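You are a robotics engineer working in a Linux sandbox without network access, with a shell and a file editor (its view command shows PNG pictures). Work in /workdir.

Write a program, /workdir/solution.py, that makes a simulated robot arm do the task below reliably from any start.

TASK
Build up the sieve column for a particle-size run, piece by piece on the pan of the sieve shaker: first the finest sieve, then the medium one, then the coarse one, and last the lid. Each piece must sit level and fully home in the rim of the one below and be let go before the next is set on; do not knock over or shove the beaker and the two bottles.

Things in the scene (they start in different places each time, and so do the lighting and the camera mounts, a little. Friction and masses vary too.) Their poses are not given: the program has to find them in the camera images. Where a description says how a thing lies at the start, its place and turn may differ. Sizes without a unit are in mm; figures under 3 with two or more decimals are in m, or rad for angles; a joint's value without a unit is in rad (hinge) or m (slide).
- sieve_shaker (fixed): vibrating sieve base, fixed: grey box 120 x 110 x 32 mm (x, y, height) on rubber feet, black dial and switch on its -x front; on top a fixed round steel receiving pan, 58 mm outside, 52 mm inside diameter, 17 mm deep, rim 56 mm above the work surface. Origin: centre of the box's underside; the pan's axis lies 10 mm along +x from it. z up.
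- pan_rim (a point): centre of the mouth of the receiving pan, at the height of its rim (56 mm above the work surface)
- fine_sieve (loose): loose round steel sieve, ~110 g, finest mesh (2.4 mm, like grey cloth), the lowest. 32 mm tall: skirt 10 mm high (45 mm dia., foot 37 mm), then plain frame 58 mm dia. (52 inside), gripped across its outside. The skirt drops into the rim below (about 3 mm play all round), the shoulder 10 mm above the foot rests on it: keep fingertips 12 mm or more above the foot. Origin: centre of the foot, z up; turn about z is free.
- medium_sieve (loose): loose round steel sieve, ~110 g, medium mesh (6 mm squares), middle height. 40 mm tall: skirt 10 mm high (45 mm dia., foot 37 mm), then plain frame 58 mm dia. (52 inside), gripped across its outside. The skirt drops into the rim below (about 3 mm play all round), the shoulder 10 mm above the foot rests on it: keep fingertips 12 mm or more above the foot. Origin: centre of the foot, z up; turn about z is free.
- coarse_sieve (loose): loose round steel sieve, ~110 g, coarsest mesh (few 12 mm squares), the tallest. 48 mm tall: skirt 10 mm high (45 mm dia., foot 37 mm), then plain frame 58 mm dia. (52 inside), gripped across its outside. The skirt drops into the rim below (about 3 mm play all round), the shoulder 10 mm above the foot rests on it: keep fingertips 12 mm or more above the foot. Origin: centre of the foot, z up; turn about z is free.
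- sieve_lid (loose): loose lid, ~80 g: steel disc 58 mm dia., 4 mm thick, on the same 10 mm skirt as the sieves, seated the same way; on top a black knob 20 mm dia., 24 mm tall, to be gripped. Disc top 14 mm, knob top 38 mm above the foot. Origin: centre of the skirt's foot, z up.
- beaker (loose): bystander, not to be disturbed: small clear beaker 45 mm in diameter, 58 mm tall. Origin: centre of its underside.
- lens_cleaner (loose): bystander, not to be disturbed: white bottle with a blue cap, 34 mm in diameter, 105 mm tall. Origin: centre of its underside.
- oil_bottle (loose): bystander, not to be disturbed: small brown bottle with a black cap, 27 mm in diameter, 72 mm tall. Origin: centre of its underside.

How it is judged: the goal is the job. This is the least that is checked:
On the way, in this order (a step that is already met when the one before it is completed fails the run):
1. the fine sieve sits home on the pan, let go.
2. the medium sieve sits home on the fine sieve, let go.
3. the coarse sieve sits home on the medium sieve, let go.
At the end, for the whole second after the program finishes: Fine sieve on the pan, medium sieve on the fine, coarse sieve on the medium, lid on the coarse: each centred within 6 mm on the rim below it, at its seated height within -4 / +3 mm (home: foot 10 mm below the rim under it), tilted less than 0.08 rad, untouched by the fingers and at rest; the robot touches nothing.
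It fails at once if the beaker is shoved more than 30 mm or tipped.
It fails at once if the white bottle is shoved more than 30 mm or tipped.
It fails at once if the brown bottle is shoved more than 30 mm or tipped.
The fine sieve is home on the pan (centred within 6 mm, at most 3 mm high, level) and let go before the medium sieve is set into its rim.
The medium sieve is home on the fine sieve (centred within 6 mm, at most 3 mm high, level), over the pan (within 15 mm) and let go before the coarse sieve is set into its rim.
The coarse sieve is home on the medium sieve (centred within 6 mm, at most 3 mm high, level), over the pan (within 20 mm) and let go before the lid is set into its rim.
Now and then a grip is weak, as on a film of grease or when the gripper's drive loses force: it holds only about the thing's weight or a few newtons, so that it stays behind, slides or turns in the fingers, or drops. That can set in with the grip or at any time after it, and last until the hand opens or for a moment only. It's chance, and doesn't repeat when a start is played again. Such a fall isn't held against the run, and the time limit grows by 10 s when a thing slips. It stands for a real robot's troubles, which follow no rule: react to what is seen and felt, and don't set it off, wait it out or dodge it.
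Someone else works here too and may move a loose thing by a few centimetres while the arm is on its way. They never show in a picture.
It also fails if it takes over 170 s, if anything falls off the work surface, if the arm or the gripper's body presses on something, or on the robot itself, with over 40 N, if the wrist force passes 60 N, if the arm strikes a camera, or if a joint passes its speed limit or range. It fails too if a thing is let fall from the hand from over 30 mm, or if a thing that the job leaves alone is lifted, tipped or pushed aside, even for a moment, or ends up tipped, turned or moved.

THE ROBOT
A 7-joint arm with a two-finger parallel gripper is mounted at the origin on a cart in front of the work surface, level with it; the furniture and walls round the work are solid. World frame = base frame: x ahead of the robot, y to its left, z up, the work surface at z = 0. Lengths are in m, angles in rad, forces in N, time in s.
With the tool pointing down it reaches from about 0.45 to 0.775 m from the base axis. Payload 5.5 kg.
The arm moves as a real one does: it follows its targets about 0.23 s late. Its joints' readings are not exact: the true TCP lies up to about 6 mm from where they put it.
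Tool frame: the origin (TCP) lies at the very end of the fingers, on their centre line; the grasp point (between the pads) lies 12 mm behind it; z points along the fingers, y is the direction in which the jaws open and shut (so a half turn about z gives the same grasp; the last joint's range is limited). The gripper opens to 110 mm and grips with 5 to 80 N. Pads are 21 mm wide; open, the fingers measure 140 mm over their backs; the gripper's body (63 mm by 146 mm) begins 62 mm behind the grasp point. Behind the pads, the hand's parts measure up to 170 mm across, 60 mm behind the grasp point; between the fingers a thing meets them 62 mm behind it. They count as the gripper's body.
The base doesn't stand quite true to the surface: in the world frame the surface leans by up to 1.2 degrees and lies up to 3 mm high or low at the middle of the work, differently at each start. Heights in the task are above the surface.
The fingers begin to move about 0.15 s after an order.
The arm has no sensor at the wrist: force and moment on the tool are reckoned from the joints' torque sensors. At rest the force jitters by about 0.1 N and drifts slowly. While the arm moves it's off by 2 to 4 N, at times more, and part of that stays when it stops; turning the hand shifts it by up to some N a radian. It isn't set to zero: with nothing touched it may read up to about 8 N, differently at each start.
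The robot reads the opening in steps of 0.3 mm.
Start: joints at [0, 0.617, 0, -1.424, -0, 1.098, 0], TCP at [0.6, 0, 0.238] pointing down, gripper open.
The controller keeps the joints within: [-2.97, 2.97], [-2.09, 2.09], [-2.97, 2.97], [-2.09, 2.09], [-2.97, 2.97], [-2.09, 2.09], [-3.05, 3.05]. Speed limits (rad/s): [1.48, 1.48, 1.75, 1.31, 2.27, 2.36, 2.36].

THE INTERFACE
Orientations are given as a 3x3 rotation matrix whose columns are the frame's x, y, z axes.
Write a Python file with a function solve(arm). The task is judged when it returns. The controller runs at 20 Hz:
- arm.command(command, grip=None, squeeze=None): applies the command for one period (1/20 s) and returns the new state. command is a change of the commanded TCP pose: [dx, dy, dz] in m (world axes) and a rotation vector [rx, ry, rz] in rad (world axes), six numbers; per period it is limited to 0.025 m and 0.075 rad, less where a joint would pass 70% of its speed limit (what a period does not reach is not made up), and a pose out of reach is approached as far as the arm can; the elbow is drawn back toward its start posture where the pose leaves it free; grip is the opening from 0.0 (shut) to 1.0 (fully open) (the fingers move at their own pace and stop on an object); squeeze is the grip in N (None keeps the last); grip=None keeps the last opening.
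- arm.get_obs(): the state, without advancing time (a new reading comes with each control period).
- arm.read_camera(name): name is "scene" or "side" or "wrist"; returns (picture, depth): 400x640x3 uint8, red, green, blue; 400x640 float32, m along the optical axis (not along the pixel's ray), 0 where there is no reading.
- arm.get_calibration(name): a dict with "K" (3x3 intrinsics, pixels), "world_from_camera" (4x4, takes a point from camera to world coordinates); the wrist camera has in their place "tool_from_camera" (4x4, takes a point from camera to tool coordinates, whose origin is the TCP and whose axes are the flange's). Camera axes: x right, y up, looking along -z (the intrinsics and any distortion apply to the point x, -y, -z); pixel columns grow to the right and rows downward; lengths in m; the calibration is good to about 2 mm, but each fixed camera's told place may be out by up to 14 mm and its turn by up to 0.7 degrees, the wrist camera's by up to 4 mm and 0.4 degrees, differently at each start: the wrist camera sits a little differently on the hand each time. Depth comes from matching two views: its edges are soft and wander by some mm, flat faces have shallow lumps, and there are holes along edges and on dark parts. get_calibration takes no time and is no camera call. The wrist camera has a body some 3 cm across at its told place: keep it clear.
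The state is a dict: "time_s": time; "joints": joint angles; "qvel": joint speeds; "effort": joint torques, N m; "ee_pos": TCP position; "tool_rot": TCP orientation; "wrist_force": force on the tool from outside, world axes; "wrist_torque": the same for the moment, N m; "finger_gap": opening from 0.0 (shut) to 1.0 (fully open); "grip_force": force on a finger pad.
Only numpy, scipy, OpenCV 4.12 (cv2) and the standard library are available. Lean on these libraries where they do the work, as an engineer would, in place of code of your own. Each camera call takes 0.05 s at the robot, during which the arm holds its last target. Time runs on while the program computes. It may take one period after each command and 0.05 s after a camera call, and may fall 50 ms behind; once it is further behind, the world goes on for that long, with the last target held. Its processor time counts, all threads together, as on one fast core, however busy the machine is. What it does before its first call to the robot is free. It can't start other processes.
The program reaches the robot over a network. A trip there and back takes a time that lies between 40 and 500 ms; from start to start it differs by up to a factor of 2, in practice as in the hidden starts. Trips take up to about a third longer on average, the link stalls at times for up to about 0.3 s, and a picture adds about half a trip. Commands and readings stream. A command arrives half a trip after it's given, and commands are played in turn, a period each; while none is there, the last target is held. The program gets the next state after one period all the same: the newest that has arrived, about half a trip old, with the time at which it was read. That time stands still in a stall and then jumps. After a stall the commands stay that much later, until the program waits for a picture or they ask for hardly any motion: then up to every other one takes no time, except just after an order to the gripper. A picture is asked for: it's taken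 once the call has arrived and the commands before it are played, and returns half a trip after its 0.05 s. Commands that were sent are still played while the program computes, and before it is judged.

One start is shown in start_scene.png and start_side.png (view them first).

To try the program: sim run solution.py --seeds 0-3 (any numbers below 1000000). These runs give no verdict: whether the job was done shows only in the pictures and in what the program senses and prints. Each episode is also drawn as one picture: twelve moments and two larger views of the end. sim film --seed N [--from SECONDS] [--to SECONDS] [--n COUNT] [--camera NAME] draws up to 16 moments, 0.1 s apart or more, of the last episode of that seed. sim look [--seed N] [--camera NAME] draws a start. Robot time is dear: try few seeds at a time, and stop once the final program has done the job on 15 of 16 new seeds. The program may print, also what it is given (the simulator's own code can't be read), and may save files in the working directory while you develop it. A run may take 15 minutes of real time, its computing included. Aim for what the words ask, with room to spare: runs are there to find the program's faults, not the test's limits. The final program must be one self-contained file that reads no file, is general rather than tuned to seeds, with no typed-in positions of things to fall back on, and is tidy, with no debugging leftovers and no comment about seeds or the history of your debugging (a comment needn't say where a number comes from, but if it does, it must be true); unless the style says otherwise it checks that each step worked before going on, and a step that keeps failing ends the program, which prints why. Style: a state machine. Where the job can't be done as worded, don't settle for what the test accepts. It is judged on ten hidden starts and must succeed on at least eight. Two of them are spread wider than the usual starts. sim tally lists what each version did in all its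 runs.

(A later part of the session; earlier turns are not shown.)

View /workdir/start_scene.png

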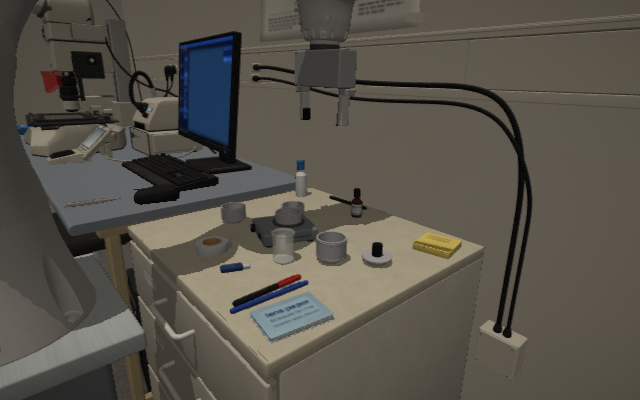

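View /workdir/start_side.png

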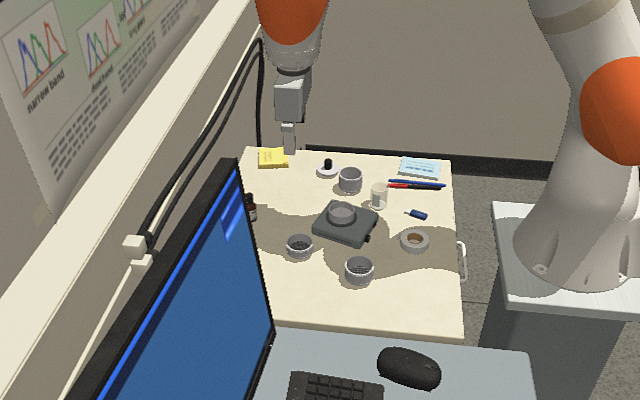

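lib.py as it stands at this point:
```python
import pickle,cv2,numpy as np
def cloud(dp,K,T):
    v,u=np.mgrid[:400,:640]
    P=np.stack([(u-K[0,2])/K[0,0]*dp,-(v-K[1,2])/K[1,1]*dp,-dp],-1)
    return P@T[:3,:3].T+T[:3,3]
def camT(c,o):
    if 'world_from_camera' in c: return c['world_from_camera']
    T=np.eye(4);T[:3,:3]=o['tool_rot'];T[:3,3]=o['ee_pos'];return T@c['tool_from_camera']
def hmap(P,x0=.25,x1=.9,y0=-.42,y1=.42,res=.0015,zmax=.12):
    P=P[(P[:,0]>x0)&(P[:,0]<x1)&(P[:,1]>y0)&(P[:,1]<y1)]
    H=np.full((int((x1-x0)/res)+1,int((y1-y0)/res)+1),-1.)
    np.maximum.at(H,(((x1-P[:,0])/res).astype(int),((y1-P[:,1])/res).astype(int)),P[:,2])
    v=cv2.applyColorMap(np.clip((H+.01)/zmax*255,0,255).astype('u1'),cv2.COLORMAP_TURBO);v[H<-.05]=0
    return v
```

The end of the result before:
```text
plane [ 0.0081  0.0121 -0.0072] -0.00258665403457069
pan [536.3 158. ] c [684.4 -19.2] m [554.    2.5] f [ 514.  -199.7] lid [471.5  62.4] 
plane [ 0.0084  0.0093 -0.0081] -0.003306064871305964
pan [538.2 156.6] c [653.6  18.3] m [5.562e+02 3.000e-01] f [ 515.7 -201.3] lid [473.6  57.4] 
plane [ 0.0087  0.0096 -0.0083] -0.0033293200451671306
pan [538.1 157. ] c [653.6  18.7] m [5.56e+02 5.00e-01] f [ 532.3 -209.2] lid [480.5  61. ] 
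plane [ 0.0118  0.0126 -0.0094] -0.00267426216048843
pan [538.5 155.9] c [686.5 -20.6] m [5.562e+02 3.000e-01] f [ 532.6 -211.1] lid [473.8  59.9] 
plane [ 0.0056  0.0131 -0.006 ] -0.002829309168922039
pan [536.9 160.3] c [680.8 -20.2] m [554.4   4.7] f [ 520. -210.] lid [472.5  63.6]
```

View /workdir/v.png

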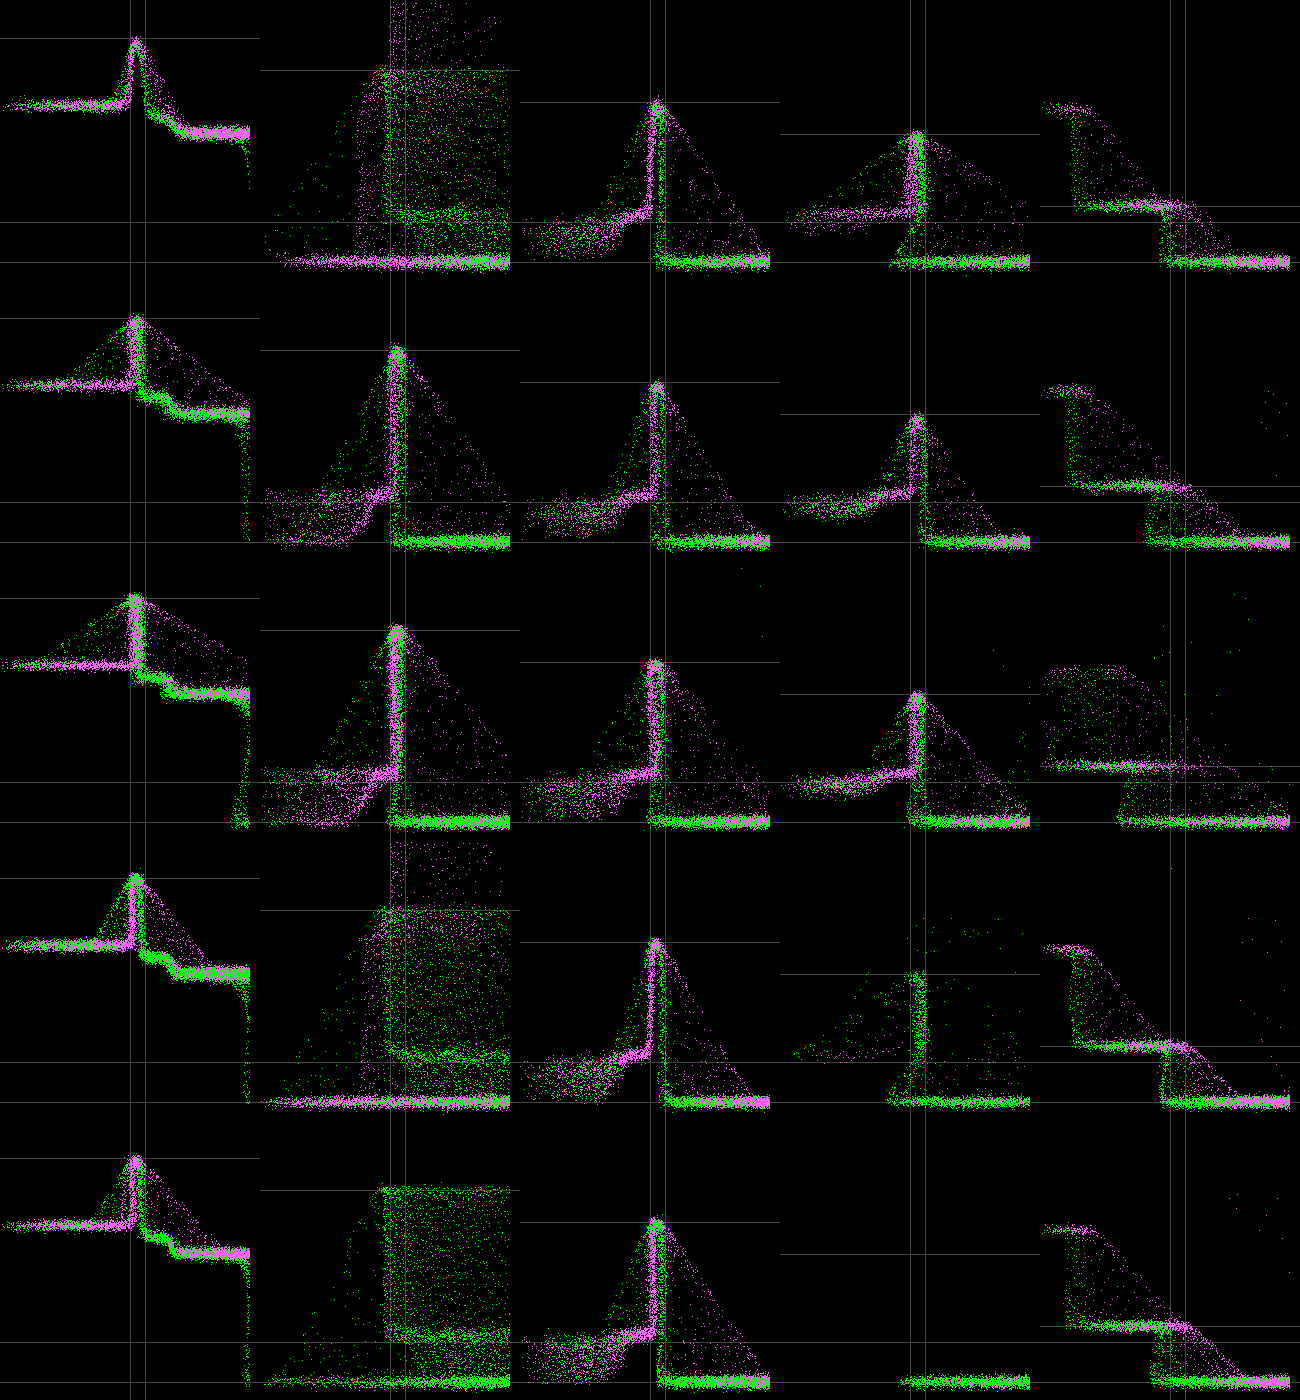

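```bash
cd /workdir; cat > t2.py <<'E'
from lib import *
shots,log=pickle.load(open('s_27775.pkl','rb'))
d=pickle.load(open('d0.pkl','rb'))
rows=[]
for (im,dp),c,o in [shots[0],d['wrist']]:
    print(c['tool_from_camera'][:3,3],o['finger_gap'])
    P=cloud(dp,c['K'],c['tool_from_camera'])[dp>0]; P=P[(P[:,2]<.02)&(abs(P[:,1])<.095)&(P[:,2]>-.095)&(abs(P[:,0])<.045)]
    I=np.zeros((480,1600,3),'u1')
    for k in range(0,1600,40): I[:,k]=50
    for k in range(0,480,40): I[k]=50
    I[400]=120;I[:,400]=120;I[:,1000]=120
    I[(400+P[:,2]*4000).astype(int),(400+P[:,1]*4000).astype(int)]=255
    I[(400+P[:,2]*4000).astype(int),(1000+P[:,0]*4000).astype(int)]=255
    rows.append(I[:,:1240])
cv2.imwrite('v.png',np.vstack(rows))
for n in ('scene','side'):
    P=cloud(d[n][0][1],d[n][1]['K'],camT(d[n][1],d[n][2]))[d[n][0][1]>0]
    P=P[(abs(P[:,1])<.3)&(P[:,0]>.69)]
    print([ (round(z,2),np.percentile(P[abs(P[:,2]-z)<.02,0],5).round(3)) for z in np.arange(.14,.6,.04)])
E
python3 t2.py
```

View /workdir/v.png

```text
[-0.0700015   0.0134501  -0.13683626] 0.9988597285067873
[-0.07000512  0.01344256 -0.13683182] 0.9988597285067873
Traceback (most recent call last):
  File "/workdir/t2.py", line 19, in <module>
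    print([ (round(z,2),np.percentile(P[abs(P[:,2]-z)<.02,0],5).round(3)) for z in np.arange(.14,.6,.04)])
                        ~~~~~~~~~~~~~^^^^^^^^^^^^^^^^^^^^^^^^^^
IndexError: index -1 is out of bounds for axis 0 with size 0
```

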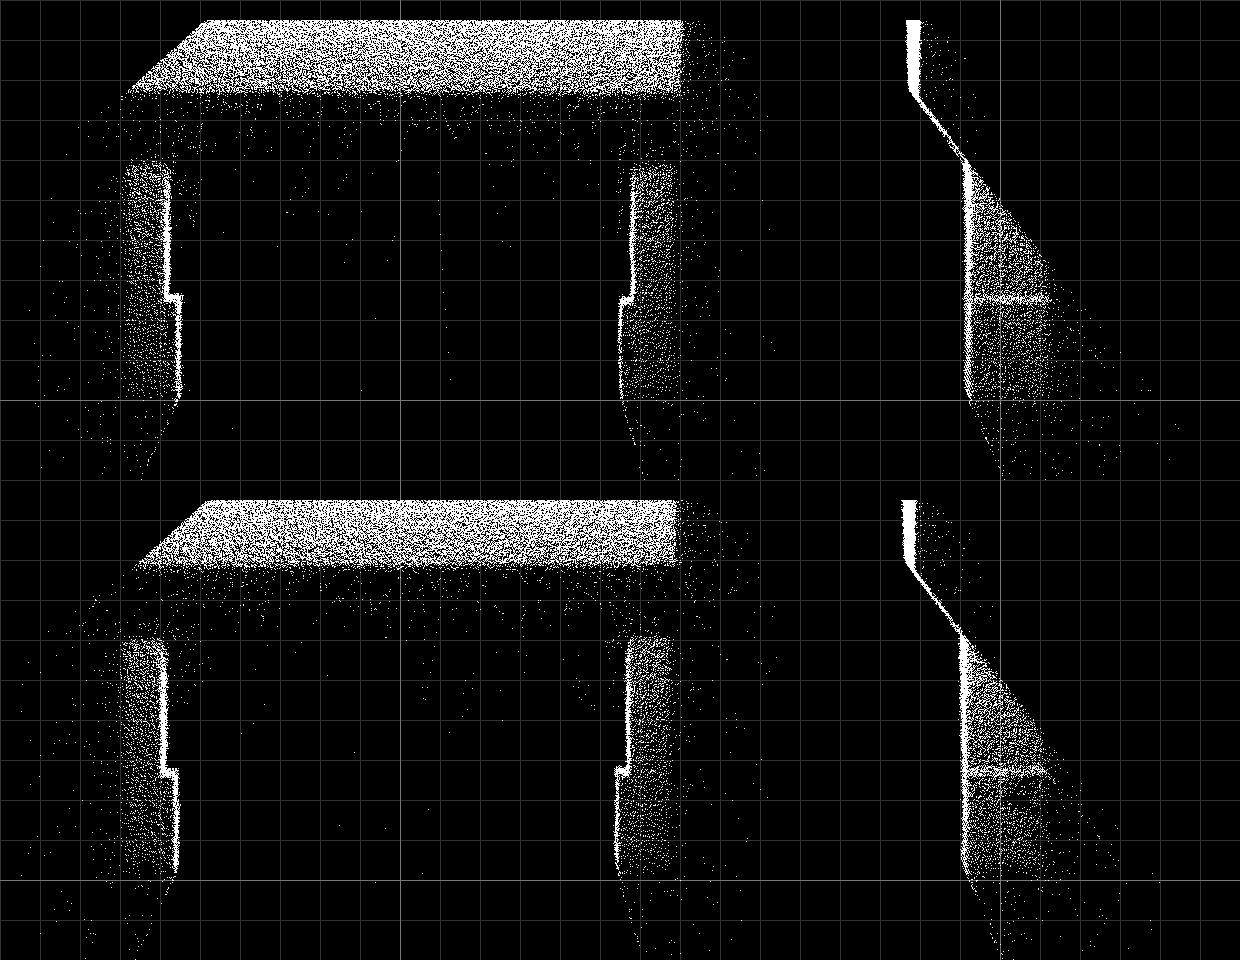

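```bash
cd /workdir; cat > solution.py <<'E'
"""Stack three sieves and a lid on the pan of a sieve shaker.

Every piece is a body of revolution, so it is found by fitting its profile to the
wrist camera's depth.  The piece in the hand and the rim it goes into are measured
in the same picture, which cancels the errors of the joints and the camera mount.

Lengths are in m.  All planning is done in the table frame (z = 0 on the work
surface).  A hand pose is (x, y, z, yaw, tilt): the TCP, the heading of the side
that carries the camera, and a turn about the jaw axis that leans the wrist back.
"""
from collections import Counter
from dataclasses import dataclass
from enum import Enum, auto
from itertools import product

import cv2
import numpy as np
from scipy.optimize import least_squares
from scipy.spatial import cKDTree
from scipy.spatial.transform import Rotation

MM = 1e-3
UP = np.array([0.0, 0.0, 1.0])

# The robot.
PERIOD = 0.05
FULL_GAP = 110 * MM
PAD_HALF_WIDTH = 10.5 * MM
PAD_LENGTH = 25 * MM
GRASP_DEPTH = 12 * MM           # grasp point behind the TCP
FINGER_THICKNESS = 15 * MM
WRIST_DEPTH = 0.284             # wrist centre behind the TCP
SHOULDER = np.array([0.0, 0.0, 0.36])
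UPPER_ARM, FOREARM = 0.42, 0.40

# The pieces.
RADIUS = 29 * MM
SKIRT = 10 * MM

# How the job is done.
TRAVEL_SPEED, NEAR_SPEED, SEAT_SPEED, TURN_SPEED = 0.2, 0.08, 0.025, 1.1
CARRY_SQUEEZE, SEAT_SQUEEZE = 30.0, 8.0
FORCE_LIMIT = 18.0
CRUISE_HEIGHT = 0.125           # fingertips of the empty hand, above every bystander
HOVER = 18 * MM                 # foot above its support while the grip is looked at
MAX_STACKING_TILT = 0.4
MAX_SETBACKS = 6                # for one piece
SURVEY_POSES = [(0.50, 0.0, 0.26, 0.0, 0.0), (0.52, 0.14, 0.24, 0.0, 0.0),
                (0.52, -0.14, 0.24, 0.0, 0.0), (0.60, 0.0, 0.24, 0.0, 0.0)]

# Top-view grid over the robot's reach.
CELL = 2 * MM
GRID_ORIGIN = np.array([0.25, -0.42])
GRID_SHAPE = (290, 420)


class Setback(Exception):
    """A step did not work; the job goes on from a fresh look."""


class GiveUp(Exception):
    """The job cannot be finished."""


# --------------------------------------------------------------------------- shapes

@dataclass(frozen=True, eq=False)
class Shape:
    name: str
    height: float
    profile: np.ndarray         # (r, z) outline, the material on its left
    grip_width: float = 0.0
    tip_height: float = 0.0     # fingertips above the foot when gripped


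SKIRT_OUTLINE = [(18.5, 0), (22.5, 4), (22.5, 10), (29, 10)]


def sieve(name, height, tip_height):
    outline = SKIRT_OUTLINE + [(29, height), (26, height), (26, 12), (21, 12)]
    return Shape(name, height * MM, np.array(outline) * MM, 2 * RADIUS, tip_height * MM)


PAN = Shape("pan", 56 * MM, np.array([(29, 42), (29, 56), (26, 56), (26, 39), (0, 39)]) * MM)
LID = Shape("lid", 38 * MM,
            np.array([(0, 0)] + SKIRT_OUTLINE + [(29, 14), (10, 14), (10, 38), (0, 38)]) * MM,
            20 * MM, 18 * MM)
PIECES = [sieve("fine sieve", 32, 15), sieve("medium sieve", 40, 17),
          sieve("coarse sieve", 48, 20), LID]


@dataclass
class Body:
    """A shape at a place: the centre of its foot and the direction of its axis."""
    shape: Shape
    foot: np.ndarray
    axis: np.ndarray

    @property
    def top(self):
        return self.foot + self.shape.height * self.axis

    @property
    def lean(self):
        return np.arccos(np.clip(self.axis[2], -1, 1))

    def lean_along(self, yaw):
        """The lean in the sense of a hand's tilt at this yaw."""
        return np.arctan2(-self.axis[:2] @ [np.cos(yaw), np.sin(yaw)], self.axis[2])

    def moved(self, frame):
        return Body(self.shape, apply(frame, self.foot), frame[:3, :3] @ self.axis)

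    def cylindrical(self, points):
        offset = points - self.foot
        z = offset @ self.axis
        radial = offset - z[:, None] * self.axis
        return np.linalg.norm(radial, axis=1) + 1e-9, z, radial

    def contains(self, points, margin):
        r, z, _ = self.cylindrical(points)
        return (r < RADIUS + margin) & (z > -margin) & (z < self.shape.height + margin)

    def distance(self, points, eye):
        """Distance of each point from the part of the surface that faces the eye."""
        r, z, radial = self.cylindrical(points)
        start = self.shape.profile[:-1]
        dr, dz = np.diff(self.shape.profile, axis=0).T
        pr, pz = r[:, None] - start[:, 0], z[:, None] - start[:, 1]
        along = np.clip((pr * dr + pz * dz) / (dr * dr + dz * dz), 0, 1)
        gap = np.hypot(pr - along * dr, pz - along * dz)
        sight = eye - points
        facing = (np.outer(np.einsum("ij,ij->i", sight, radial) / r, dz)
                  - np.outer(sight @ self.axis, dr))
        return np.where(facing > 0, gap, 1.0).min(axis=1)

    def outline(self):
        """Points round the foot, the shoulder and the top."""
        across = perpendiculars(self.axis)
        angles = np.linspace(0, 2 * np.pi, 16, endpoint=False)
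        ring = np.c_[np.cos(angles), np.sin(angles)] @ across
        return np.vstack([self.foot + z * self.axis + r * ring for r, z in self.shape.profile])


def apply(frame, points):
    return points @ frame[:3, :3].T + frame[:3, 3]


def make_frame(rotation, origin):
    frame = np.eye(4)
    frame[:3, :3], frame[:3, 3] = rotation, origin
    return frame


def perpendiculars(axis):
    first = np.cross(axis, np.eye(3)[np.argmin(np.abs(axis))])
    first /= np.linalg.norm(first)
    return np.array([first, np.cross(axis, first)])


def hand_rotations(poses):
    angles = np.atleast_2d(poses)[:, 3:] * [1, -1]
    return Rotation.from_euler("ZY", angles).as_matrix() * [-1, 1, -1]


def hand_frame(pose):
    return make_frame(hand_rotations(pose)[0], pose[:3])


def place_points(poses, points):
    """Points of the tool frame at each of the poses: (poses, points, 3)."""
    poses = np.atleast_2d(poses)
    return points @ hand_rotations(poses).transpose(0, 2, 1) + poses[:, None, :3]


def raised(pose, rise):
    return pose + [0, 0, rise, 0, 0]


def thinned(points, count):
    return points[::max(1, len(points) // count)]


# ----------------------------------------------------------------------- perception

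def cells(points):
    index = np.rint((points[..., :2] - GRID_ORIGIN) / CELL).astype(int)
    index = np.clip(index, 0, np.array(GRID_SHAPE) - 1)
    return index[..., 0], index[..., 1]


def height_map(points):
    heights = np.zeros(GRID_SHAPE, np.float32)
    np.maximum.at(heights, cells(points), points[:, 2].astype(np.float32))
    return heights


def ring_share(mask, inner, outer):
    """For each cell, the share of the ring round it that the mask covers."""
    reach = int(outer / CELL) + 1
    r = CELL * np.hypot(*np.mgrid[-reach:reach + 1, -reach:reach + 1])
    kernel = ((r >= inner) & (r <= outer)).astype(np.float32)
    return cv2.filter2D(mask.astype(np.float32), -1, kernel / kernel.sum())


def back_project(depth, intrinsics):
    """Each pixel's point in the camera frame, and which pixels can be trusted.

    Pixels smeared across a depth edge lie on a surface that is seen edge-on."""
    rows, cols = np.indices(depth.shape, dtype=np.float32)
    focal = intrinsics[0, 0]
    points = np.dstack([(cols - intrinsics[0, 2]) / focal * depth,
                        (intrinsics[1, 2] - rows) / focal * depth, -depth])
    filled = np.where(depth > 0, depth, cv2.medianBlur(depth, 3))
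    slope = np.hypot(*np.gradient(filled)) * focal
    return points, (depth > 0) & (slope < 4.0 * depth)


def fit_plane(points, tolerances):
    """z = a x + b y + c through the points near z = 0."""
    points = thinned(points, 6000)
    design = np.c_[points[:, :2], np.ones(len(points))]
    plane = np.zeros(3)
    for tolerance in tolerances:
        near = np.abs(design @ plane - points[:, 2]) < tolerance
        if near.sum() < 300:
            break
        plane = np.linalg.lstsq(design[near], points[near, 2], rcond=None)[0]
    return plane


def mount_error(points, gap):
    """Where the camera sees the open fingers, less where they are (tool frame)."""
    x, y, z = points.T
    shank = (np.abs(x) < 0.02) & (z > -0.05) & (z < -0.033) & (np.abs(np.abs(y) - gap / 2) < 0.025)
    flank = shank & (x > -4 * MM)
    left, right = y[flank & (y > 0)], y[flank & (y < 0)]
    if min(len(left), len(right)) < 20:
        return np.zeros(3)
    dy = (np.median(left) + np.median(right)) / 2
    side = np.abs(y - dy) - gap / 2
    front = shank & (side > 6 * MM) & (side < 12 * MM)
    pad_end = ((np.abs(x) < 7 * MM) & (side > 0.8 * MM) & (side < 2.2 * MM)
               & (np.abs(z + PAD_LENGTH) < 7 * MM))
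    dx = np.median(x[front]) + PAD_HALF_WIDTH if front.sum() > 20 else 0.0
    dz = np.median(z[pad_end]) + PAD_LENGTH if pad_end.sum() > 10 else 0.0
    return np.clip([dx, dy, dz], -5 * MM, 5 * MM)


class View:
    """One picture of the wrist camera, as points in the table frame."""

    def __init__(self, depth, intrinsics, mount, hand, gap):
        self.intrinsics, self.hand, self.camera = intrinsics, hand, hand @ mount
        self.eye = self.camera[:3, 3]
        self.nearest = cv2.erode(cv2.medianBlur(depth, 3), np.ones((5, 5), np.uint8))
        points, trusted = back_project(depth, intrinsics)
        points = apply(mount, points)
        x, y, z = np.abs(points[..., 0]), np.abs(points[..., 1]), points[..., 2]
        body = (z < -0.065) & (x < 0.04) & (y < 0.09)
        fingers = (z < 2 * MM) & (x < 0.014) & (y > gap / 2 - 0.5 * MM) & (y < gap / 2 + 0.019)
        own = cv2.dilate(((body | fingers) & (depth > 0)).astype(np.uint8), np.ones((5, 5), np.uint8))
        points = apply(hand, points[trusted & (own == 0)])
        grid = (points[:, :2] - GRID_ORIGIN) / CELL
        self.points = points[(grid > 0).all(1) & (grid < GRID_SHAPE).all(1)
                             & (np.abs(points[:, 2] - 0.1) < 0.13)]
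        self.table = fit_plane(self.points, (5 * MM, 3 * MM, 2 * MM))
        self.levelled = self.points - np.outer(self.table_at(self.points), UP)

    def table_at(self, points):
        return points[..., :2] @ self.table[:2] + self.table[2]

    def sees_through(self, points):
        """Which points lie in space that the picture shows to be empty."""
        x, y, z = apply(np.linalg.inv(self.camera), points).T
        depth = np.maximum(-z, 1e-3)
        col = np.rint(self.intrinsics[0, 2] + self.intrinsics[0, 0] * x / depth).astype(int)
        row = np.rint(self.intrinsics[1, 2] - self.intrinsics[1, 1] * y / depth).astype(int)
        rows, cols = self.nearest.shape
        inside = (row >= 0) & (row < rows) & (col >= 0) & (col < cols)
        return inside & (self.nearest[row.clip(0, rows - 1), col.clip(0, cols - 1)] > depth + 6 * MM)

    def around(self, body, margin):
        return self.points[body.contains(self.points, margin) & (self.levelled[:, 2] > 3 * MM)]

    def refine(self, body, points, upright=False):
        """Fit the body to the points, starting from where it is."""
        for band in (5 * MM, 2.5 * MM):
            near = thinned(points[body.distance(points, self.eye) < band], 700)
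            if len(near) < 30:
                break
            across = perpendiculars(body.axis)

            def shifted(step, start=body, across=across):
                axis = start.axis if upright else start.axis + step[3:] @ across * MM / RADIUS
                axis = axis / np.linalg.norm(axis)
                return Body(start.shape, start.top + step[:3] * MM - start.shape.height * axis, axis)

            def misfit(step, near=near, shifted=shifted):
                return np.minimum(shifted(step).distance(near, self.eye), 8 * MM) / MM

            fit = least_squares(misfit, np.zeros(3 if upright else 5), loss="cauchy", f_scale=0.8,
                                ftol=1e-3, max_nfev=12)
            body = shifted(fit.x)
        return body

    def support(self, body, points):
        """How many of the points lie on the body's surface, softly counted."""
        return np.exp(-(body.distance(points, self.eye) / (1.5 * MM)) ** 2).sum()

    def find_upright(self, shape, base=0.0, near=None, within=0.06, need=0.6):
        """The shape standing with its foot at height base, or None."""
        def level(height):
            mask = np.zeros(GRID_SHAPE, np.uint8)
            mask[cells(self.levelled[np.abs(self.levelled[:, 2] - height) < 3.5 * MM])] = 1
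            return cv2.dilate(mask, np.ones((2, 2), np.uint8))

        top = base + shape.height
        heights = height_map(self.levelled)
        if shape is LID:
            disc = level(base + 14 * MM)
            score = (ring_share(disc, 13 * MM, 28 * MM) - 0.5 * ring_share(disc, 32 * MM, 35 * MM))
            score *= np.minimum(1, 2.5 * ring_share(level(top), 0, 10 * MM))
        else:
            score = (ring_share(level(top), 26 * MM, RADIUS)
                     - ring_share(heights > top - 10 * MM, 0, 19 * MM))
        if near is None or base < 5 * MM:
            score -= 3 * ring_share(heights > top + 4.5 * MM, 24 * MM, 31 * MM)
        places = np.moveaxis(np.indices(GRID_SHAPE), 0, -1) * CELL + GRID_ORIGIN
        if near is not None:
            score[np.linalg.norm(places - near[:2], axis=-1) > within] = 0
        best = np.unravel_index(np.argmax(score), GRID_SHAPE)
        if score[best] < need:
            return None
        body = Body(shape, np.r_[places[best], base + self.table_at(places[best])], UP)
        return self.refine(body, self.around(body, 8 * MM), upright=True)

    def find_held(self, held):
        """The piece between the fingers (tool frame), allowing for a slide and a turn."""
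        pivot = np.array([0, 0, -GRASP_DEPTH / 2])
        guesses = []
        for slide, turn in product(np.arange(-9, 19, 3) * MM, np.radians(np.arange(-40, 41, 8))):
            rotation = Rotation.from_euler("y", turn).as_matrix()
            turned = held.moved(make_frame(rotation, pivot - rotation @ pivot)).moved(self.hand)
            guesses.append(Body(held.shape, turned.foot - slide * UP, turned.axis))
        points = self.around(held.moved(self.hand), 20 * MM)
        if len(points) < 300:
            return None
        sample = thinned(points, 400)
        body = self.refine(max(guesses, key=lambda guess: self.support(guess, sample)), points)
        found = body.moved(np.linalg.inv(self.hand))
        if self.support(body, points) < 600 or abs(found.top[1]) > 5 * MM:
            return None
        return found


# ------------------------------------------------------------------------- planning

def box_points(xs, ys, zs):
    return np.array(list(product(xs, ys, zs)))


class Space:
    """What is known to stand in the robot's way, and the ways round it."""

    def __init__(self, room_points, camera_place):
        self.room = cKDTree(room_points)
        self.clutter = np.zeros((0, 3))
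        self.housing = np.vstack([
            box_points(np.linspace(-0.032, 0.032, 7), np.linspace(-0.085, 0.085, 17), [-0.072]),
            box_points([-0.032, 0.032], np.linspace(-0.085, 0.085, 17), [-0.1, -0.13]),
            camera_place + box_points(*[[-0.017, 0, 0.017]] * 3)])
        self.ball_centres = np.array([camera_place, (0, 0.05, -0.11), (0, -0.05, -0.11),
                                      (0, 0, -0.19), (0, 0, -0.24), (0, 0, -WRIST_DEPTH),
                                      (0, 0, -WRIST_DEPTH - 0.03)])
        self.ball_radii = np.array([0.025, 0.045, 0.045, 0.055, 0.06, 0.068, 0.065])

    def update(self, view, holding):
        fresh = view.levelled[view.levelled[:, 2] > 5 * MM]
        if holding:
            fresh = fresh[np.linalg.norm(fresh - view.hand[:3, 3], axis=1) > 0.065]
        points = np.vstack([fresh, self.clutter[~view.sees_through(self.clutter)]])
        voxels = np.floor(points / (2.5 * MM)).astype(np.int64) @ [1 << 24, 1 << 12, 1]
        self.clutter = points[np.unique(voxels, return_index=True)[1]]

    def forget(self, body):
        self.clutter = self.clutter[~body.contains(self.clutter, 7 * MM)]

    def heights(self, margins, without=None):
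        """Height maps of the clutter, grown sideways by each margin."""
        points = self.clutter
        if without is not None:
            points = points[~without.contains(points, 6 * MM)]
        heights = height_map(points)
        sizes = [2 * round(margin / CELL) + 1 for margin in margins]
        return [cv2.dilate(heights, cv2.getStructuringElement(cv2.MORPH_ELLIPSE, (size, size)))
                for size in sizes]

    def hand_points(self, shut_gap, open_gap):
        """The hand's surface, with the space that the fingers sweep between two gaps."""
        across = np.linspace(shut_gap / 2, open_gap / 2 + FINGER_THICKNESS, 5)
        fingers = box_points([-PAD_HALF_WIDTH, 0, PAD_HALF_WIDTH], np.r_[across, -across],
                             [0, -0.015, -0.03, -0.05])
        return np.vstack([fingers, self.housing])

    @staticmethod
    def headroom(poses, points, heights):
        placed = place_points(poses, points)
        return (placed[..., 2] - heights[cells(placed)]).min(axis=1)

    def strain(self, poses):
        """A cost for nearing the walls, the limits of reach or a stretched-out wrist."""
        poses = np.atleast_2d(poses)
        balls = place_points(poses, self.ball_centres)
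        distances = self.room.query(balls, distance_upper_bound=0.12)[0]
        room = (distances - self.ball_radii).min(axis=1)

        pointing = hand_rotations(poses)[:, :, 2]
        wrist = poses[:, :3] - WRIST_DEPTH * pointing - SHOULDER
        span = np.linalg.norm(wrist, axis=1)
        bearing = np.arctan2(wrist[:, 1], wrist[:, 0])
        cosine = (FOREARM ** 2 + span ** 2 - UPPER_ARM ** 2) / (2 * FOREARM * span)
        pitch = np.arcsin(wrist[:, 2] / span) - np.arccos(np.clip(cosine, -1, 1))
        forearm = np.c_[np.cos(pitch) * np.cos(bearing), np.cos(pitch) * np.sin(bearing), np.sin(pitch)]
        bend = np.arccos(np.clip((forearm * pointing).sum(axis=1), -1, 1))

        possible = ((room > -5 * MM) & (span > 0.416) & (span < 0.79) & (bend > 0.2) & (bend < 2.0)
                    & (np.abs(poses[:, 3] - bearing) < 2.5))
        cost = np.maximum(0, 1 - room / 0.015) * 3 + np.maximum(0, 1 - bend / 0.35) * 6
        return np.where(possible, cost, np.inf)

    def pose_costs(self, poses, shut_gap, open_gap, without, rise):
        """A cost for coming straight down from rise above each pose and working the jaws."""
        points = self.hand_points(shut_gap, open_gap)
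        maps = self.heights(np.array([4, 8, 12, 18, 26]) * MM, without)
        free = sum(self.headroom(poses, points, heights) > 3 * MM for heights in maps)
        crowding = np.array([np.inf, 6.0, 3.0, 1.2, 0.4, 0.0])[free]
        return crowding + np.max([self.strain(raised(poses, share * rise))
                                  for share in (0, 0.5, 1)], axis=0)

    def route(self, start, goal, gap, load=None):
        """A path that rises only as far as it must; with a load it keeps to free ground."""
        points = self.hand_points(gap, gap)
        if load is not None:
            points = np.vstack([points, load.outline()])
        wide, tight = self.heights([20 * MM, 12 * MM])
        share = np.linspace(0, 1, 25)[:, None]
        best_cost, best = np.inf, None
        for detour in product((0, -0.06, 0.06, -0.12, -0.18), (0, -0.07, 0.07, -0.14, 0.14)):
            path = start + share * (goal - start)
            path[:, :2] += np.sin(np.pi * share) * detour
            steps = np.linalg.norm(np.diff(path[:, :2], axis=0), axis=1)
            if steps.sum() > best_cost:
                continue
            floor = path[:, 2] - self.headroom(path, points, wide) + 14 * MM
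            floor = np.maximum(floor, min(start[2], goal[2]) if load else path[:, 2].clip(CRUISE_HEIGHT))
            floor[[0, -1]] = np.maximum(floor[[0, -1]], [start[2], goal[2]])
            run = np.r_[0, np.cumsum(steps)]
            path[:, 2] = (floor - 1.2 * np.abs(run[:, None] - run)).max(axis=1)
            cost = run[-1] + np.abs(np.diff(path[:, 2])).sum() + 0.05 * self.strain(path[1:-1]).max()
            if load is not None:
                below = tight[cells(place_points(path, load.outline()))].max(axis=1)
                cost += 60 * (below[1:] * steps).sum()
            if cost < best_cost:
                best_cost, best = cost, path
        if best is None:
            raise Setback("there is no free way for the arm")
        return np.vstack([best, goal])


# ---------------------------------------------------------------------------- robot

class Robot:
    """Motion and pictures in the table frame."""

    def __init__(self, arm):
        self.arm = arm
        self.obs = arm.get_obs()
        self.commanded = self.measured()
        self.table = np.eye(4)      # the table frame in the world
        self.pose = np.r_[self.obs["ee_pos"], 0.0, 0.0]
        self.opening, self.squeeze = FULL_GAP, CARRY_SQUEEZE
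        calibration = arm.get_calibration("wrist")
        self.intrinsics = calibration["K"]
        self.mount = np.array(calibration["tool_from_camera"])

    @property
    def gap(self):
        return self.obs["finger_gap"] * FULL_GAP

    def measured(self):
        return make_frame(self.obs["tool_rot"], self.obs["ee_pos"])

    def calibrate(self):
        """Correct the camera's mount on the fingers and level the frame on the table."""
        depth = self.arm.read_camera("wrist")[1]
        points, trusted = back_project(depth, self.intrinsics)
        self.mount[:3, 3] -= mount_error(apply(self.mount, points[depth > 0]), self.gap)
        points = apply(self.measured() @ self.mount, points[trusted])
        a, b, c = fit_plane(points, np.array([12, 6, 3, 2]) * MM)
        self.table = make_frame(Rotation.from_rotvec([b, -a, 0]).as_matrix(), c * UP)
        self.pose[:3] = apply(np.linalg.inv(self.table), self.pose[:3])
        return self.view_from(depth)

    def scan_room(self):
        """Walls and furniture from the fixed cameras, less the arm at its start."""
        clouds = []
        for name in ("scene", "side"):
            calibration = self.arm.get_calibration(name)
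            points, trusted = back_project(self.arm.read_camera(name)[1], calibration["K"])
            frame = np.linalg.inv(self.table) @ calibration["world_from_camera"]
            clouds.append(apply(frame, points[trusted]))
        points = np.vstack(clouds)
        x, y, z = points.T
        points = points[(z > 0.15) & (z < 0.7) & (x > 0.3) & (x < 0.95) & (np.abs(y) < 0.55)
                        & ((x > self.pose[0] + 0.1) | (np.abs(y - self.pose[1]) > 0.2))]
        voxels = np.floor(points / 0.01).astype(np.int64) @ [1 << 24, 1 << 12, 1]
        _, first, counts = np.unique(voxels, return_index=True, return_counts=True)
        return points[first[counts >= 6]]

    def view_from(self, depth):
        hand = np.linalg.inv(self.table) @ self.measured()
        return View(depth, self.intrinsics, self.mount, hand, self.gap)

    def look(self):
        depth = self.arm.read_camera("wrist")[1]
        self.obs = self.arm.get_obs()
        return self.view_from(depth)

    def step(self):
        """Command self.pose for one period."""
        target = self.table @ hand_frame(self.pose)
        turn = Rotation.from_matrix(target[:3, :3] @ self.commanded[:3, :3].T).as_rotvec()
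        self.obs = self.arm.command(np.r_[target[:3, 3] - self.commanded[:3, 3], turn],
                                    grip=self.opening / FULL_GAP, squeeze=self.squeeze)
        self.commanded = target

    def lag(self):
        """How far the hand is from its target, a turn counted at the fingers' length."""
        error = np.linalg.inv(self.commanded) @ self.measured()
        return np.linalg.norm(error[:3, 3]) + 0.1 * Rotation.from_matrix(error[:3, :3]).magnitude()

    def stream(self, path, speed, watch):
        path = np.vstack([self.pose, path])
        steps = np.diff(path, axis=0)
        times = np.max([np.linalg.norm(steps[:, :3], axis=1) / speed, np.abs(steps[:, 3]) / TURN_SPEED,
                        2 * np.abs(steps[:, 4]) / TURN_SPEED], axis=0)
        times = np.r_[0, np.cumsum(times + 1e-6)]
        window = np.hanning(10)[1:-1]
        ticks = np.arange(2 - len(window), np.ceil(times[-1] / PERIOD) + len(window)) * PERIOD
        smooth = [np.convolve(np.interp(ticks, times, values), window / window.sum(), "valid")
                  for values in path.T]
        for self.pose in np.transpose(smooth):
            self.step()
            watch()

    def move(self, path, speed, watch=lambda: None, pressing=False):
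        """Follow the path and wait for the arm; watch() may raise to break off."""
        path = np.atleast_2d(path)
        for _ in range(3):
            self.stream(path, speed, watch)
            deadline = self.obs["time_s"] + (0.9 if pressing else 1.8)
            while self.lag() > 0.8 * MM and self.obs["time_s"] < deadline:
                self.step()
                watch()
            if pressing or self.lag() < 1.5 * MM:
                return
            self.resume_from_measured()
            path, speed = path[-1:], NEAR_SPEED
        raise Setback("the arm does not reach its target")

    def resume_from_measured(self):
        """Take up the true pose after the controller has cut commands short."""
        self.commanded = self.measured()
        hand = np.linalg.inv(self.table) @ self.commanded
        yaw = np.arctan2(-hand[0, 1], hand[1, 1])
        self.pose = np.r_[hand[:3, 3], yaw, np.arctan2(-hand[2, 0], -hand[2, 2])]

    def jaws(self, opening):
        """Open or shut the fingers and wait until they have arrived or grip something."""
        self.opening = opening
        deadline = self.obs["time_s"] + 2.5
        gaps = []
        while self.obs["time_s"] < deadline and abs(self.gap - opening) > 1.5 * MM:
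            self.step()
            gaps.append(self.gap if self.obs["grip_force"] > 0.3 else np.nan)
            if opening == 0 and len(gaps) >= 5 and np.ptp(gaps[-5:]) < 0.5 * MM:
                break

    def force_watch(self):
        """A watch that breaks a motion off when the hand runs into something."""
        rest = self.obs["wrist_force"].copy()

        def watch():
            if np.linalg.norm(self.obs["wrist_force"] - rest) > FORCE_LIMIT:
                raise Setback("the hand ran into something")
        return watch


# -------------------------------------------------------------------- state machine

class State(Enum):
    SURVEY = auto()
    APPROACH = auto()
    GRASP = auto()
    LIFT = auto()
    CARRY = auto()
    SEAT = auto()
    RELEASE = auto()
    VERIFY = auto()
    SET_DOWN = auto()
    RECOVER = auto()
    FINISH = auto()
    DONE = auto()


class Job:
    """Each state is the method of its name, which returns the next state."""

    def __init__(self, arm):
        self.robot = Robot(arm)
        self.view = self.robot.calibrate()
        self.space = Space(self.robot.scan_room(), self.robot.mount[:3, 3])
        self.space.update(self.view, holding=False)
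        self.seen = {}          # shape -> where it was last seen lying
        self.column = []        # the pan and the pieces that are home on it
        self.held = None        # the piece in the hand, in the tool frame
        self.grasp_pose = None
        self.setbacks = Counter()

    def run(self):
        state = State.SURVEY
        while state is not State.DONE:
            try:
                state = getattr(self, state.name.lower())()
            except Setback as setback:
                self.note_setback(f"{state.name}: {setback}")
                state = State.RECOVER

    def say(self, text):
        print(f"[{self.robot.obs['time_s']:5.1f} s] {text}")

    def note_setback(self, reason):
        self.say(f"{self.piece.name}: {reason}")
        self.setbacks[self.piece] += 1
        if self.setbacks[self.piece] > MAX_SETBACKS:
            raise GiveUp(f"the {self.piece.name} keeps failing ({reason})")

    @property
    def piece(self):
        return PIECES[min(max(len(self.column) - 1, 0), len(PIECES) - 1)]

    @property
    def seat_point(self):
        """Where the foot of the next piece belongs."""
        return self.column[-1].top - SKIRT * UP

    @property
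    def seat_height(self):
        """The height of that foot above the table, by the pieces' sizes."""
        return sum(body.shape.height - SKIRT for body in self.column)

    def look(self):
        self.view = self.robot.look()
        self.space.update(self.view, holding=self.held is not None)
        return self.view

    def travel(self, goal, watch=lambda: None):
        gap = max(self.robot.gap, self.robot.opening)
        path = self.space.route(self.robot.pose, np.array(goal), gap, self.held)
        self.robot.move(path, TRAVEL_SPEED, watch)

    def check_grip(self):
        if abs(self.robot.gap - self.piece.grip_width) > 5 * MM:
            raise Setback("it is not between the fingers")

    def measure_held(self):
        """Look at the piece in the hand; returns it in the table frame."""
        held = self.look().find_held(self.held)
        self.check_grip()
        if held is None:
            raise Setback("it cannot be seen in the hand")
        self.held = held
        return held.moved(self.view.hand)

    # Choosing poses.

    @staticmethod
    def pose_holding(held, foot, yaw):
        """The pose at this yaw that holds a piece upright with its foot at the point."""
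        tilt = -held.moved(hand_frame(np.zeros(5))).lean_along(0.0)
        pose = np.array([0, 0, 0, yaw, tilt])
        pose[:3] = foot - apply(hand_frame(pose), held.foot)
        return pose

    @staticmethod
    def pose_gripping(body, yaw, tilt):
        pose = np.array([0, 0, 0, yaw, tilt])
        sink = GRASP_DEPTH * hand_frame(pose)[:3, 2]
        spare = 8 * MM * min(abs(tilt - body.lean_along(yaw)), 0.3)
        pose[:3] = body.foot + (body.shape.tip_height + GRASP_DEPTH + spare) * body.axis + sink
        return pose

    def choose_placing(self, held, from_yaw):
        """Cost and pose of the best way to set a piece so held on the column."""
        yaws = np.radians(np.arange(-135, 136, 15))
        poses = np.array([self.pose_holding(held, self.seat_point, yaw) for yaw in yaws])
        width = held.shape.grip_width
        costs = self.space.pose_costs(poses, width, width + 16 * MM, self.column[-1], 0.05)
        costs += 0.5 * np.abs(yaws - from_yaw) + 0.2 * np.abs(yaws)
        return costs.min(), poses[np.argmin(costs)]

    def choose_grasp(self, body):
        """The pose and the opening with most room, for the pick and for the placing."""
        yaws, tilts = np.radians(np.arange(-135, 136, 15)), np.radians([0, 6, 12, 18])
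        options = np.array(list(product(yaws, tilts)))
        poses = np.array([self.pose_gripping(body, *option) for option in options])
        costs = (0.5 * np.abs(options[:, 0] - self.robot.pose[3]) + 0.2 * np.abs(options[:, 0])
                 + 4 * np.abs(options[:, 1]))
        for tilt in tilts:
            chosen = options[:, 1] == tilt
            held = body.moved(np.linalg.inv(hand_frame(poses[chosen][0])))
            costs[chosen] += min(self.choose_placing(held, 0.0)[0], 20)
        width, rise = body.shape.grip_width, self.approach_height(body) - poses[0, 2]
        openings = width + np.array([32, 20, 12]) * MM
        costs = np.array([costs + penalty + self.space.pose_costs(poses, width, opening, body, rise)
                          for opening, penalty in zip(openings, (0, 0.6, 2.0))])
        if not np.isfinite(costs.min()):
            raise Setback("there is no room to grip it")
        which, best = np.unravel_index(np.argmin(costs), costs.shape)
        return poses[best], openings[which]

    @staticmethod
    def approach_height(body):
        return max(CRUISE_HEIGHT, body.outline()[:, 2].max() + 0.03)

    # Finding things.

    def find_again(self, body):
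        """The body in a new picture, within a few centimetres of where it was."""
        found = self.look().find_upright(body.shape, near=body.foot, within=0.08, need=0.5)
        if found is None:
            raise Setback("it is no longer where it was")
        self.seen[body.shape] = found
        return found

    def find_home(self):
        """The current piece if the latest picture shows it home on the column."""
        body = self.view.find_upright(self.piece, self.seat_height, self.seat_point, 0.01, need=0.45)
        if body is None:
            return None
        body = self.view.refine(body, self.view.around(body, 6 * MM))
        offset = body.foot - self.seat_point
        self.say(f"{self.piece.name} on the column: {np.hypot(*offset[:2]) / MM:.1f} mm off centre, "
                 f"{offset[2] / MM:+.1f} mm high, leaning {body.lean:.3f} rad")
        if np.hypot(*offset[:2]) > 7 * MM or abs(offset[2]) > 3 * MM or body.lean > 0.06:
            return None
        return Body(body.shape, body.top - body.shape.height * UP, UP)

    def note_upright(self):
        for shape in [PAN] * (not self.column) + PIECES[PIECES.index(self.piece):]:
            body = self.view.find_upright(shape)
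            if body is not None:
                self.seen[shape] = body

    # The states.

    def survey(self):
        """Look over the table until the pan and the piece that is due have been seen."""
        self.note_upright()
        for pose in SURVEY_POSES:
            self.robot.opening = FULL_GAP
            self.travel(pose)
            self.look()
            self.note_upright()
            if PAN in self.seen and self.piece in self.seen:
                self.column = self.column or [self.seen[PAN]]
                return State.APPROACH
        raise Setback(f"the {self.piece.name if PAN in self.seen else 'pan'} cannot be found")

    def approach(self):
        """Come above the piece and then close to it, following it if it has been moved."""
        body = self.seen[self.piece]
        pose, self.robot.opening = self.choose_grasp(body)
        for _ in range(4):
            self.travel(np.r_[pose[:2], self.approach_height(body), pose[3:]])
            body = self.find_again(body)
            pose, self.robot.opening = self.choose_grasp(body)
            shift = np.abs(pose - self.robot.pose)
            if max(shift[:2]) > 0.01 or max(shift[3:]) > 0.01:
                continue
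            close = np.r_[pose[:2], body.outline()[:, 2].max() + 12 * MM, pose[3:]]
            self.robot.move(close, TRAVEL_SPEED, self.robot.force_watch())
            before, body = body, self.find_again(body)
            if np.linalg.norm(body.foot - before.foot) < 5 * MM:
                self.grasp_pose = self.pose_gripping(body, *pose[3:])
                return State.GRASP
            pose, _ = self.choose_grasp(body)
        raise Setback("it does not stay in one place")

    def grasp(self):
        robot, pose = self.robot, self.grasp_pose
        robot.move([np.r_[pose[:2], robot.pose[2], pose[3:]], pose], NEAR_SPEED, robot.force_watch())
        robot.squeeze = CARRY_SQUEEZE
        robot.jaws(0.0)
        self.check_grip()
        body = self.seen.pop(self.piece)
        self.space.forget(body)
        self.held = body.moved(np.linalg.inv(hand_frame(pose)))
        return State.LIFT

    def lift(self):
        """Raise the piece a little and see that it has come along."""
        expected = self.held
        self.robot.move(raised(self.robot.pose, HOVER), NEAR_SPEED, self.check_grip)
        self.measure_held()
        slide = np.linalg.norm((self.held.foot - expected.foot)[[0, 2]])
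        if slide > 5 * MM:
            self.note_setback(f"it slid {slide / MM:.0f} mm in the fingers")
            return State.SET_DOWN
        return State.CARRY

    def carry(self):
        cost, pose = self.choose_placing(self.held, self.robot.pose[3])
        if not np.isfinite(cost):
            raise Setback("there is no room to set it on the column")
        self.travel(raised(pose, SKIRT + HOVER), self.check_grip)
        return State.SEAT

    def seat(self):
        """Measure piece and rim in one picture, line them up and lower the piece home."""
        robot = self.robot
        for _ in range(3):
            self.measure_held()
            below = self.column[-1]
            rim = self.view.find_upright(below.shape, self.seat_height + SKIRT - below.shape.height,
                                         below.foot, 0.015, need=0.22)
            if rim is None:
                raise Setback(f"the rim of the {below.shape.name} cannot be seen")
            self.column[-1] = rim
            home = self.pose_holding(self.held, self.seat_point, robot.pose[3])
            above = raised(home, SKIRT + 6 * MM)
            robot.move([np.r_[home[:2], max(robot.pose[2], above[2]), home[3:]], above],
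                       NEAR_SPEED, self.check_grip)
            robot.squeeze = SEAT_SQUEEZE
            robot.move(raised(home, -0.5 * MM), SEAT_SPEED, robot.force_watch(), pressing=True)
            body = self.measure_held()
            proud = body.foot[2] - self.seat_point[2]
            if proud < 2.5 * MM and body.lean < 0.08:
                return State.RELEASE
            self.note_setback(f"it stands {proud / MM:.0f} mm proud of its seat")
            robot.squeeze = CARRY_SQUEEZE
            robot.move(raised(robot.pose, SKIRT + HOVER - proud), NEAR_SPEED, self.check_grip)
        raise Setback("it does not go into the rim")

    def release(self):
        self.let_go()
        return State.VERIFY

    def let_go(self):
        """Open the fingers and draw them up clear of the piece."""
        robot = self.robot
        top = self.held.moved(hand_frame(robot.pose)).outline()[:, 2].max()
        robot.squeeze = CARRY_SQUEEZE
        robot.jaws(self.piece.grip_width + 16 * MM)
        self.held = None
        robot.move(raised(robot.pose, max(0, top + 25 * MM - robot.pose[2])), 1.5 * NEAR_SPEED)

    def verify(self):
        self.look()
        body = self.find_home()
        if body is None:
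            raise Setback("it is not home")
        return self.next_piece(body)

    def next_piece(self, body):
        self.column.append(body)
        if len(self.column) > len(PIECES):
            return State.FINISH
        return State.APPROACH if self.piece in self.seen else State.SURVEY

    def set_down(self):
        """Stand the piece on the table again, to take a new grip on it."""
        robot = self.robot
        foot = self.held.moved(hand_frame(robot.pose)).foot
        pose = self.pose_holding(self.held, np.r_[foot[:2], self.view.table_at(foot)], robot.pose[3])
        robot.squeeze = SEAT_SQUEEZE
        robot.move(pose, SEAT_SPEED, pressing=True)
        self.seen[self.piece] = self.held.moved(hand_frame(pose))
        self.let_go()
        return State.APPROACH

    def recover(self):
        """Free the hand and find out where the piece has got to."""
        robot = self.robot
        robot.move(robot.pose, NEAR_SPEED, pressing=True)
        if self.held is not None and abs(robot.gap - self.piece.grip_width) < 5 * MM:
            raise GiveUp("still holding")
        self.held = None
        robot.jaws(min(FULL_GAP, self.piece.grip_width + 16 * MM))
        robot.move(raised(robot.pose, max(0.02, CRUISE_HEIGHT - robot.pose[2])), NEAR_SPEED)
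        self.seen.pop(self.piece, None)
        self.look()
        body = self.find_home() if self.column else None
        return State.SURVEY if body is None else self.next_piece(body)

    def finish(self):
        self.say("the column is complete")
        return State.DONE


def solve(arm):
    try:
        Job(arm).run()
    except GiveUp as reason:
        print(f"Giving up: {reason}")
E
cat > devtail.py <<'E'


class _Rec:
    def __init__(s, arm): s.a=arm; s.log=[]; s.shots=[]; s.state=None; s.job=None
    def get_obs(s): return s.a.get_obs()
    def get_calibration(s,n): return s.a.get_calibration(n)
    def command(s,c,grip=None,squeeze=None):
        o=s.a.command(c,grip=grip,squeeze=squeeze); s.log.append((s.state,np.array(c),grip,squeeze,o)); return o
    def read_camera(s,n):
        r=s.a.read_camera(n); j=s.job
        held=None if j is None or j.held is None else (j.held.shape.name,j.held.foot,j.held.axis)
        s.shots.append(dict(name=n,im=r[0],dp=r[1],obs=s.a.get_obs(),cal=s.a.get_calibration(n),state=s.state,held=held,piece=None if j is None else j.piece.name)); return r

def solve(arm):
    import pickle, traceback, builtins
    rec=_Rec(arm); tag='%05d'%(int(abs(arm.get_calibration('scene')['world_from_camera'][0,3])*1e7)%100000)
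    print('tag',tag); job=None
    try:
        job=Job(rec); rec.job=job
        print('mount',((job.robot.mount-arm.get_calibration('wrist')['tool_from_camera'])[:3,3]*1e3).round(1))
        for st in State:
            if st is State.DONE: continue
            def wrap(f,st=st):
                def g():
                    rec.state=st.name
                    if VERBOSE: print('  %.1f'%job.robot.obs['time_s'],st.name,job.robot.pose.round(3),'' if job.held is None else ((job.held.foot*1e3).round(1),job.held.axis.round(3)))
                    return f()
                return g
            setattr(job,st.name.lower(),wrap(getattr(job,st.name.lower())))
        job.run()
    except GiveUp as r: print('Giving up:',r)
    except Exception: print(traceback.format_exc())
    pickle.dump(dict(log=rec.log,shots=rec.shots,table=job and job.robot.table,mount=job and job.robot.mount),open('rec/%s.pkl'%tag,'wb'))
E
mkdir -p rec; cat > mk.sh <<'E'
(cat solution.py devtail.py; echo "VERBOSE=${1:-1}") > dev.py
E
cat > t3.py <<'E'
from lib import *
import solution as S, time
shots,log=pickle.load(open('s_27775.pkl','rb'))
d=pickle.load(open('d0.pkl','rb'))
class A:
    def __init__(s,d): s.d=d
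    def get_obs(s): return s.d['wrist'][2]
    def get_calibration(s,n): return s.d[n][1]
    def read_camera(s,n): return s.d[n][0]
t=time.time();j=S.Job(A(d));print(time.time()-t,(j.robot.mount-d['wrist'][1]['tool_from_camera'])[:3,3]);j.note_upright();print(time.time()-t)
print({k.name:v.foot.round(4) for k,v in j.seen.items()})
R=j.space.room.data;print(len(R),np.sort(R[abs(R[:,1])<.3][:,0])[:10], np.sort(abs(R[R[:,0]<.7][:,1]))[:10])
for x in (.44,.6,.63,.65,.67,.69,.71):print(x,[j.space.strain(np.array([[x,0,z,0,t] for z in (.02,.07,.125)])).max().round(1) for t in np.radians([0,6,12,18])])
j.column=[j.seen[S.PAN]]
for p in S.PIECES[1:3]:
    t=time.time();g=j.choose_grasp(j.seen[p]);print(g,time.time()-t)
    t=time.time();r=j.space.route(j.robot.pose,S.raised(g[0],.1),.09);print(time.time()-t)
d['wrist']=shots[0]; a=A(d); r=S.Robot(a); r.calibrate();print((r.mount-d['wrist'][1]['tool_from_camera'])[:3,3])
for sh in shots:
    d['wrist']=sh;t=time.time();v=r.look();t=time.time()-t
    print(round(t,3),[(p.name[:3],None if (b:=v.find_upright(p)) is None else (b.foot*1e3).round(1).tolist()) for p in [S.PAN]+S.PIECES])
E
OMP_NUM_THREADS=1 python3 t3.py
```

```text
0.09254860877990723 [-0.00142634  0.00099343  0.00185288]
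0.22964787483215332
{'pan': array([ 0.5681, -0.1253,  0.    ]), 'medium sieve': array([ 0.541 ,  0.0676, -0.0007]), 'coarse sieve': array([ 0.5846,  0.1501, -0.001 ])}
5345 [0.72424616 0.72429738 0.72458129 0.72497958 0.72499819 0.72517762
 0.72602127 0.72618247 0.72640534 0.72730668] [0.36454993 0.36679869 0.3671423  0.367436   0.36748441 0.36787173
 0.36837146 0.36931199 0.36940928 0.36953477]
0.44 [np.float64(0.0), np.float64(inf), np.float64(inf), np.float64(inf)]
0.6 [np.float64(0.0), np.float64(0.0), np.float64(0.0), np.float64(2.5)]
0.63 [np.float64(0.0), np.float64(0.0), np.float64(0.0), np.float64(1.5)]
0.65 [np.float64(0.0), np.float64(0.0), np.float64(0.0), np.float64(0.9)]
0.67 [np.float64(3.7), np.float64(0.0), np.float64(0.0), np.float64(0.2)]
0.69 [np.float64(inf), np.float64(1.9), np.float64(0.2), np.float64(0.0)]
0.71 [np.float64(inf), np.float64(inf), np.float64(0.2), np.float64(1.1)]
(array([0.54097081, 0.06761314, 0.01628603, 0.52359878, 0.        ]), np.float64(0.09)) 0.08734464645385742
0.009018659591674805
(array([0.58463196, 0.15011896, 0.0189656 , 0.52359878, 0.        ]), np.float64(0.09)) 0.08786964416503906
0.012143850326538086
[-2.55930446e-03  4.83154841e-05 -4.79960289e-05]
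0.018 [('pan', [539.7, 158.8, -0.2]), ('fin', [517.5, -200.3, -0.3]), ('med', [557.0, 1.9, -0.5]), ('coa', [657.5, 20.6, -1.4]), ('lid', [471.2, 61.8, -0.2])]
0.018 [('pan', [538.9, 159.0, 0.9]), ('fin', [516.6, -200.2, -0.1]), ('med', [556.7, 2.5, -0.3]), ('coa', [655.0, 20.7, 0.1]), ('lid', [471.0, 61.0, 0.7])]
0.019 [('pan', [540.7, 158.0, 0.9]), ('fin', [518.0, -201.6, 0.7]), ('med', [559.1, 1.1, 0.2]), ('coa', None), ('lid', [471.6, 60.8, 0.8])]
0.018 [('pan', [541.0, 158.3, -0.4]), ('fin', [517.8, -201.3, -0.2]), ('med', [559.3, 1.6, -1.1]), ('coa', [657.1, 19.4, -0.8]), ('lid', [472.9, 60.4, -0.3])]
0.019 [('pan', [540.7, 158.9, -0.4]), ('fin', [534.5, -209.7, -0.1]), ('med', [558.4, 2.0, -0.5]), ('coa', [656.8, 20.3, -0.6]), ('lid', [472.1, 60.7, -0.3])]
0.02 [('pan', [540.2, 159.1, 0.7]), ('fin', None), ('med', [558.1, 2.3, -0.1]), ('coa', [656.3, 21.0, 0.4]), ('lid', [472.5, 60.5, 0.3])]
0.019 [('pan', [538.6, 159.9, 0.9]), ('fin', None), ('med', [555.9, 2.8, 0.0]), ('coa', [654.6, 21.1, -0.2]), ('lid', [469.4, 62.9, 0.8])]
```

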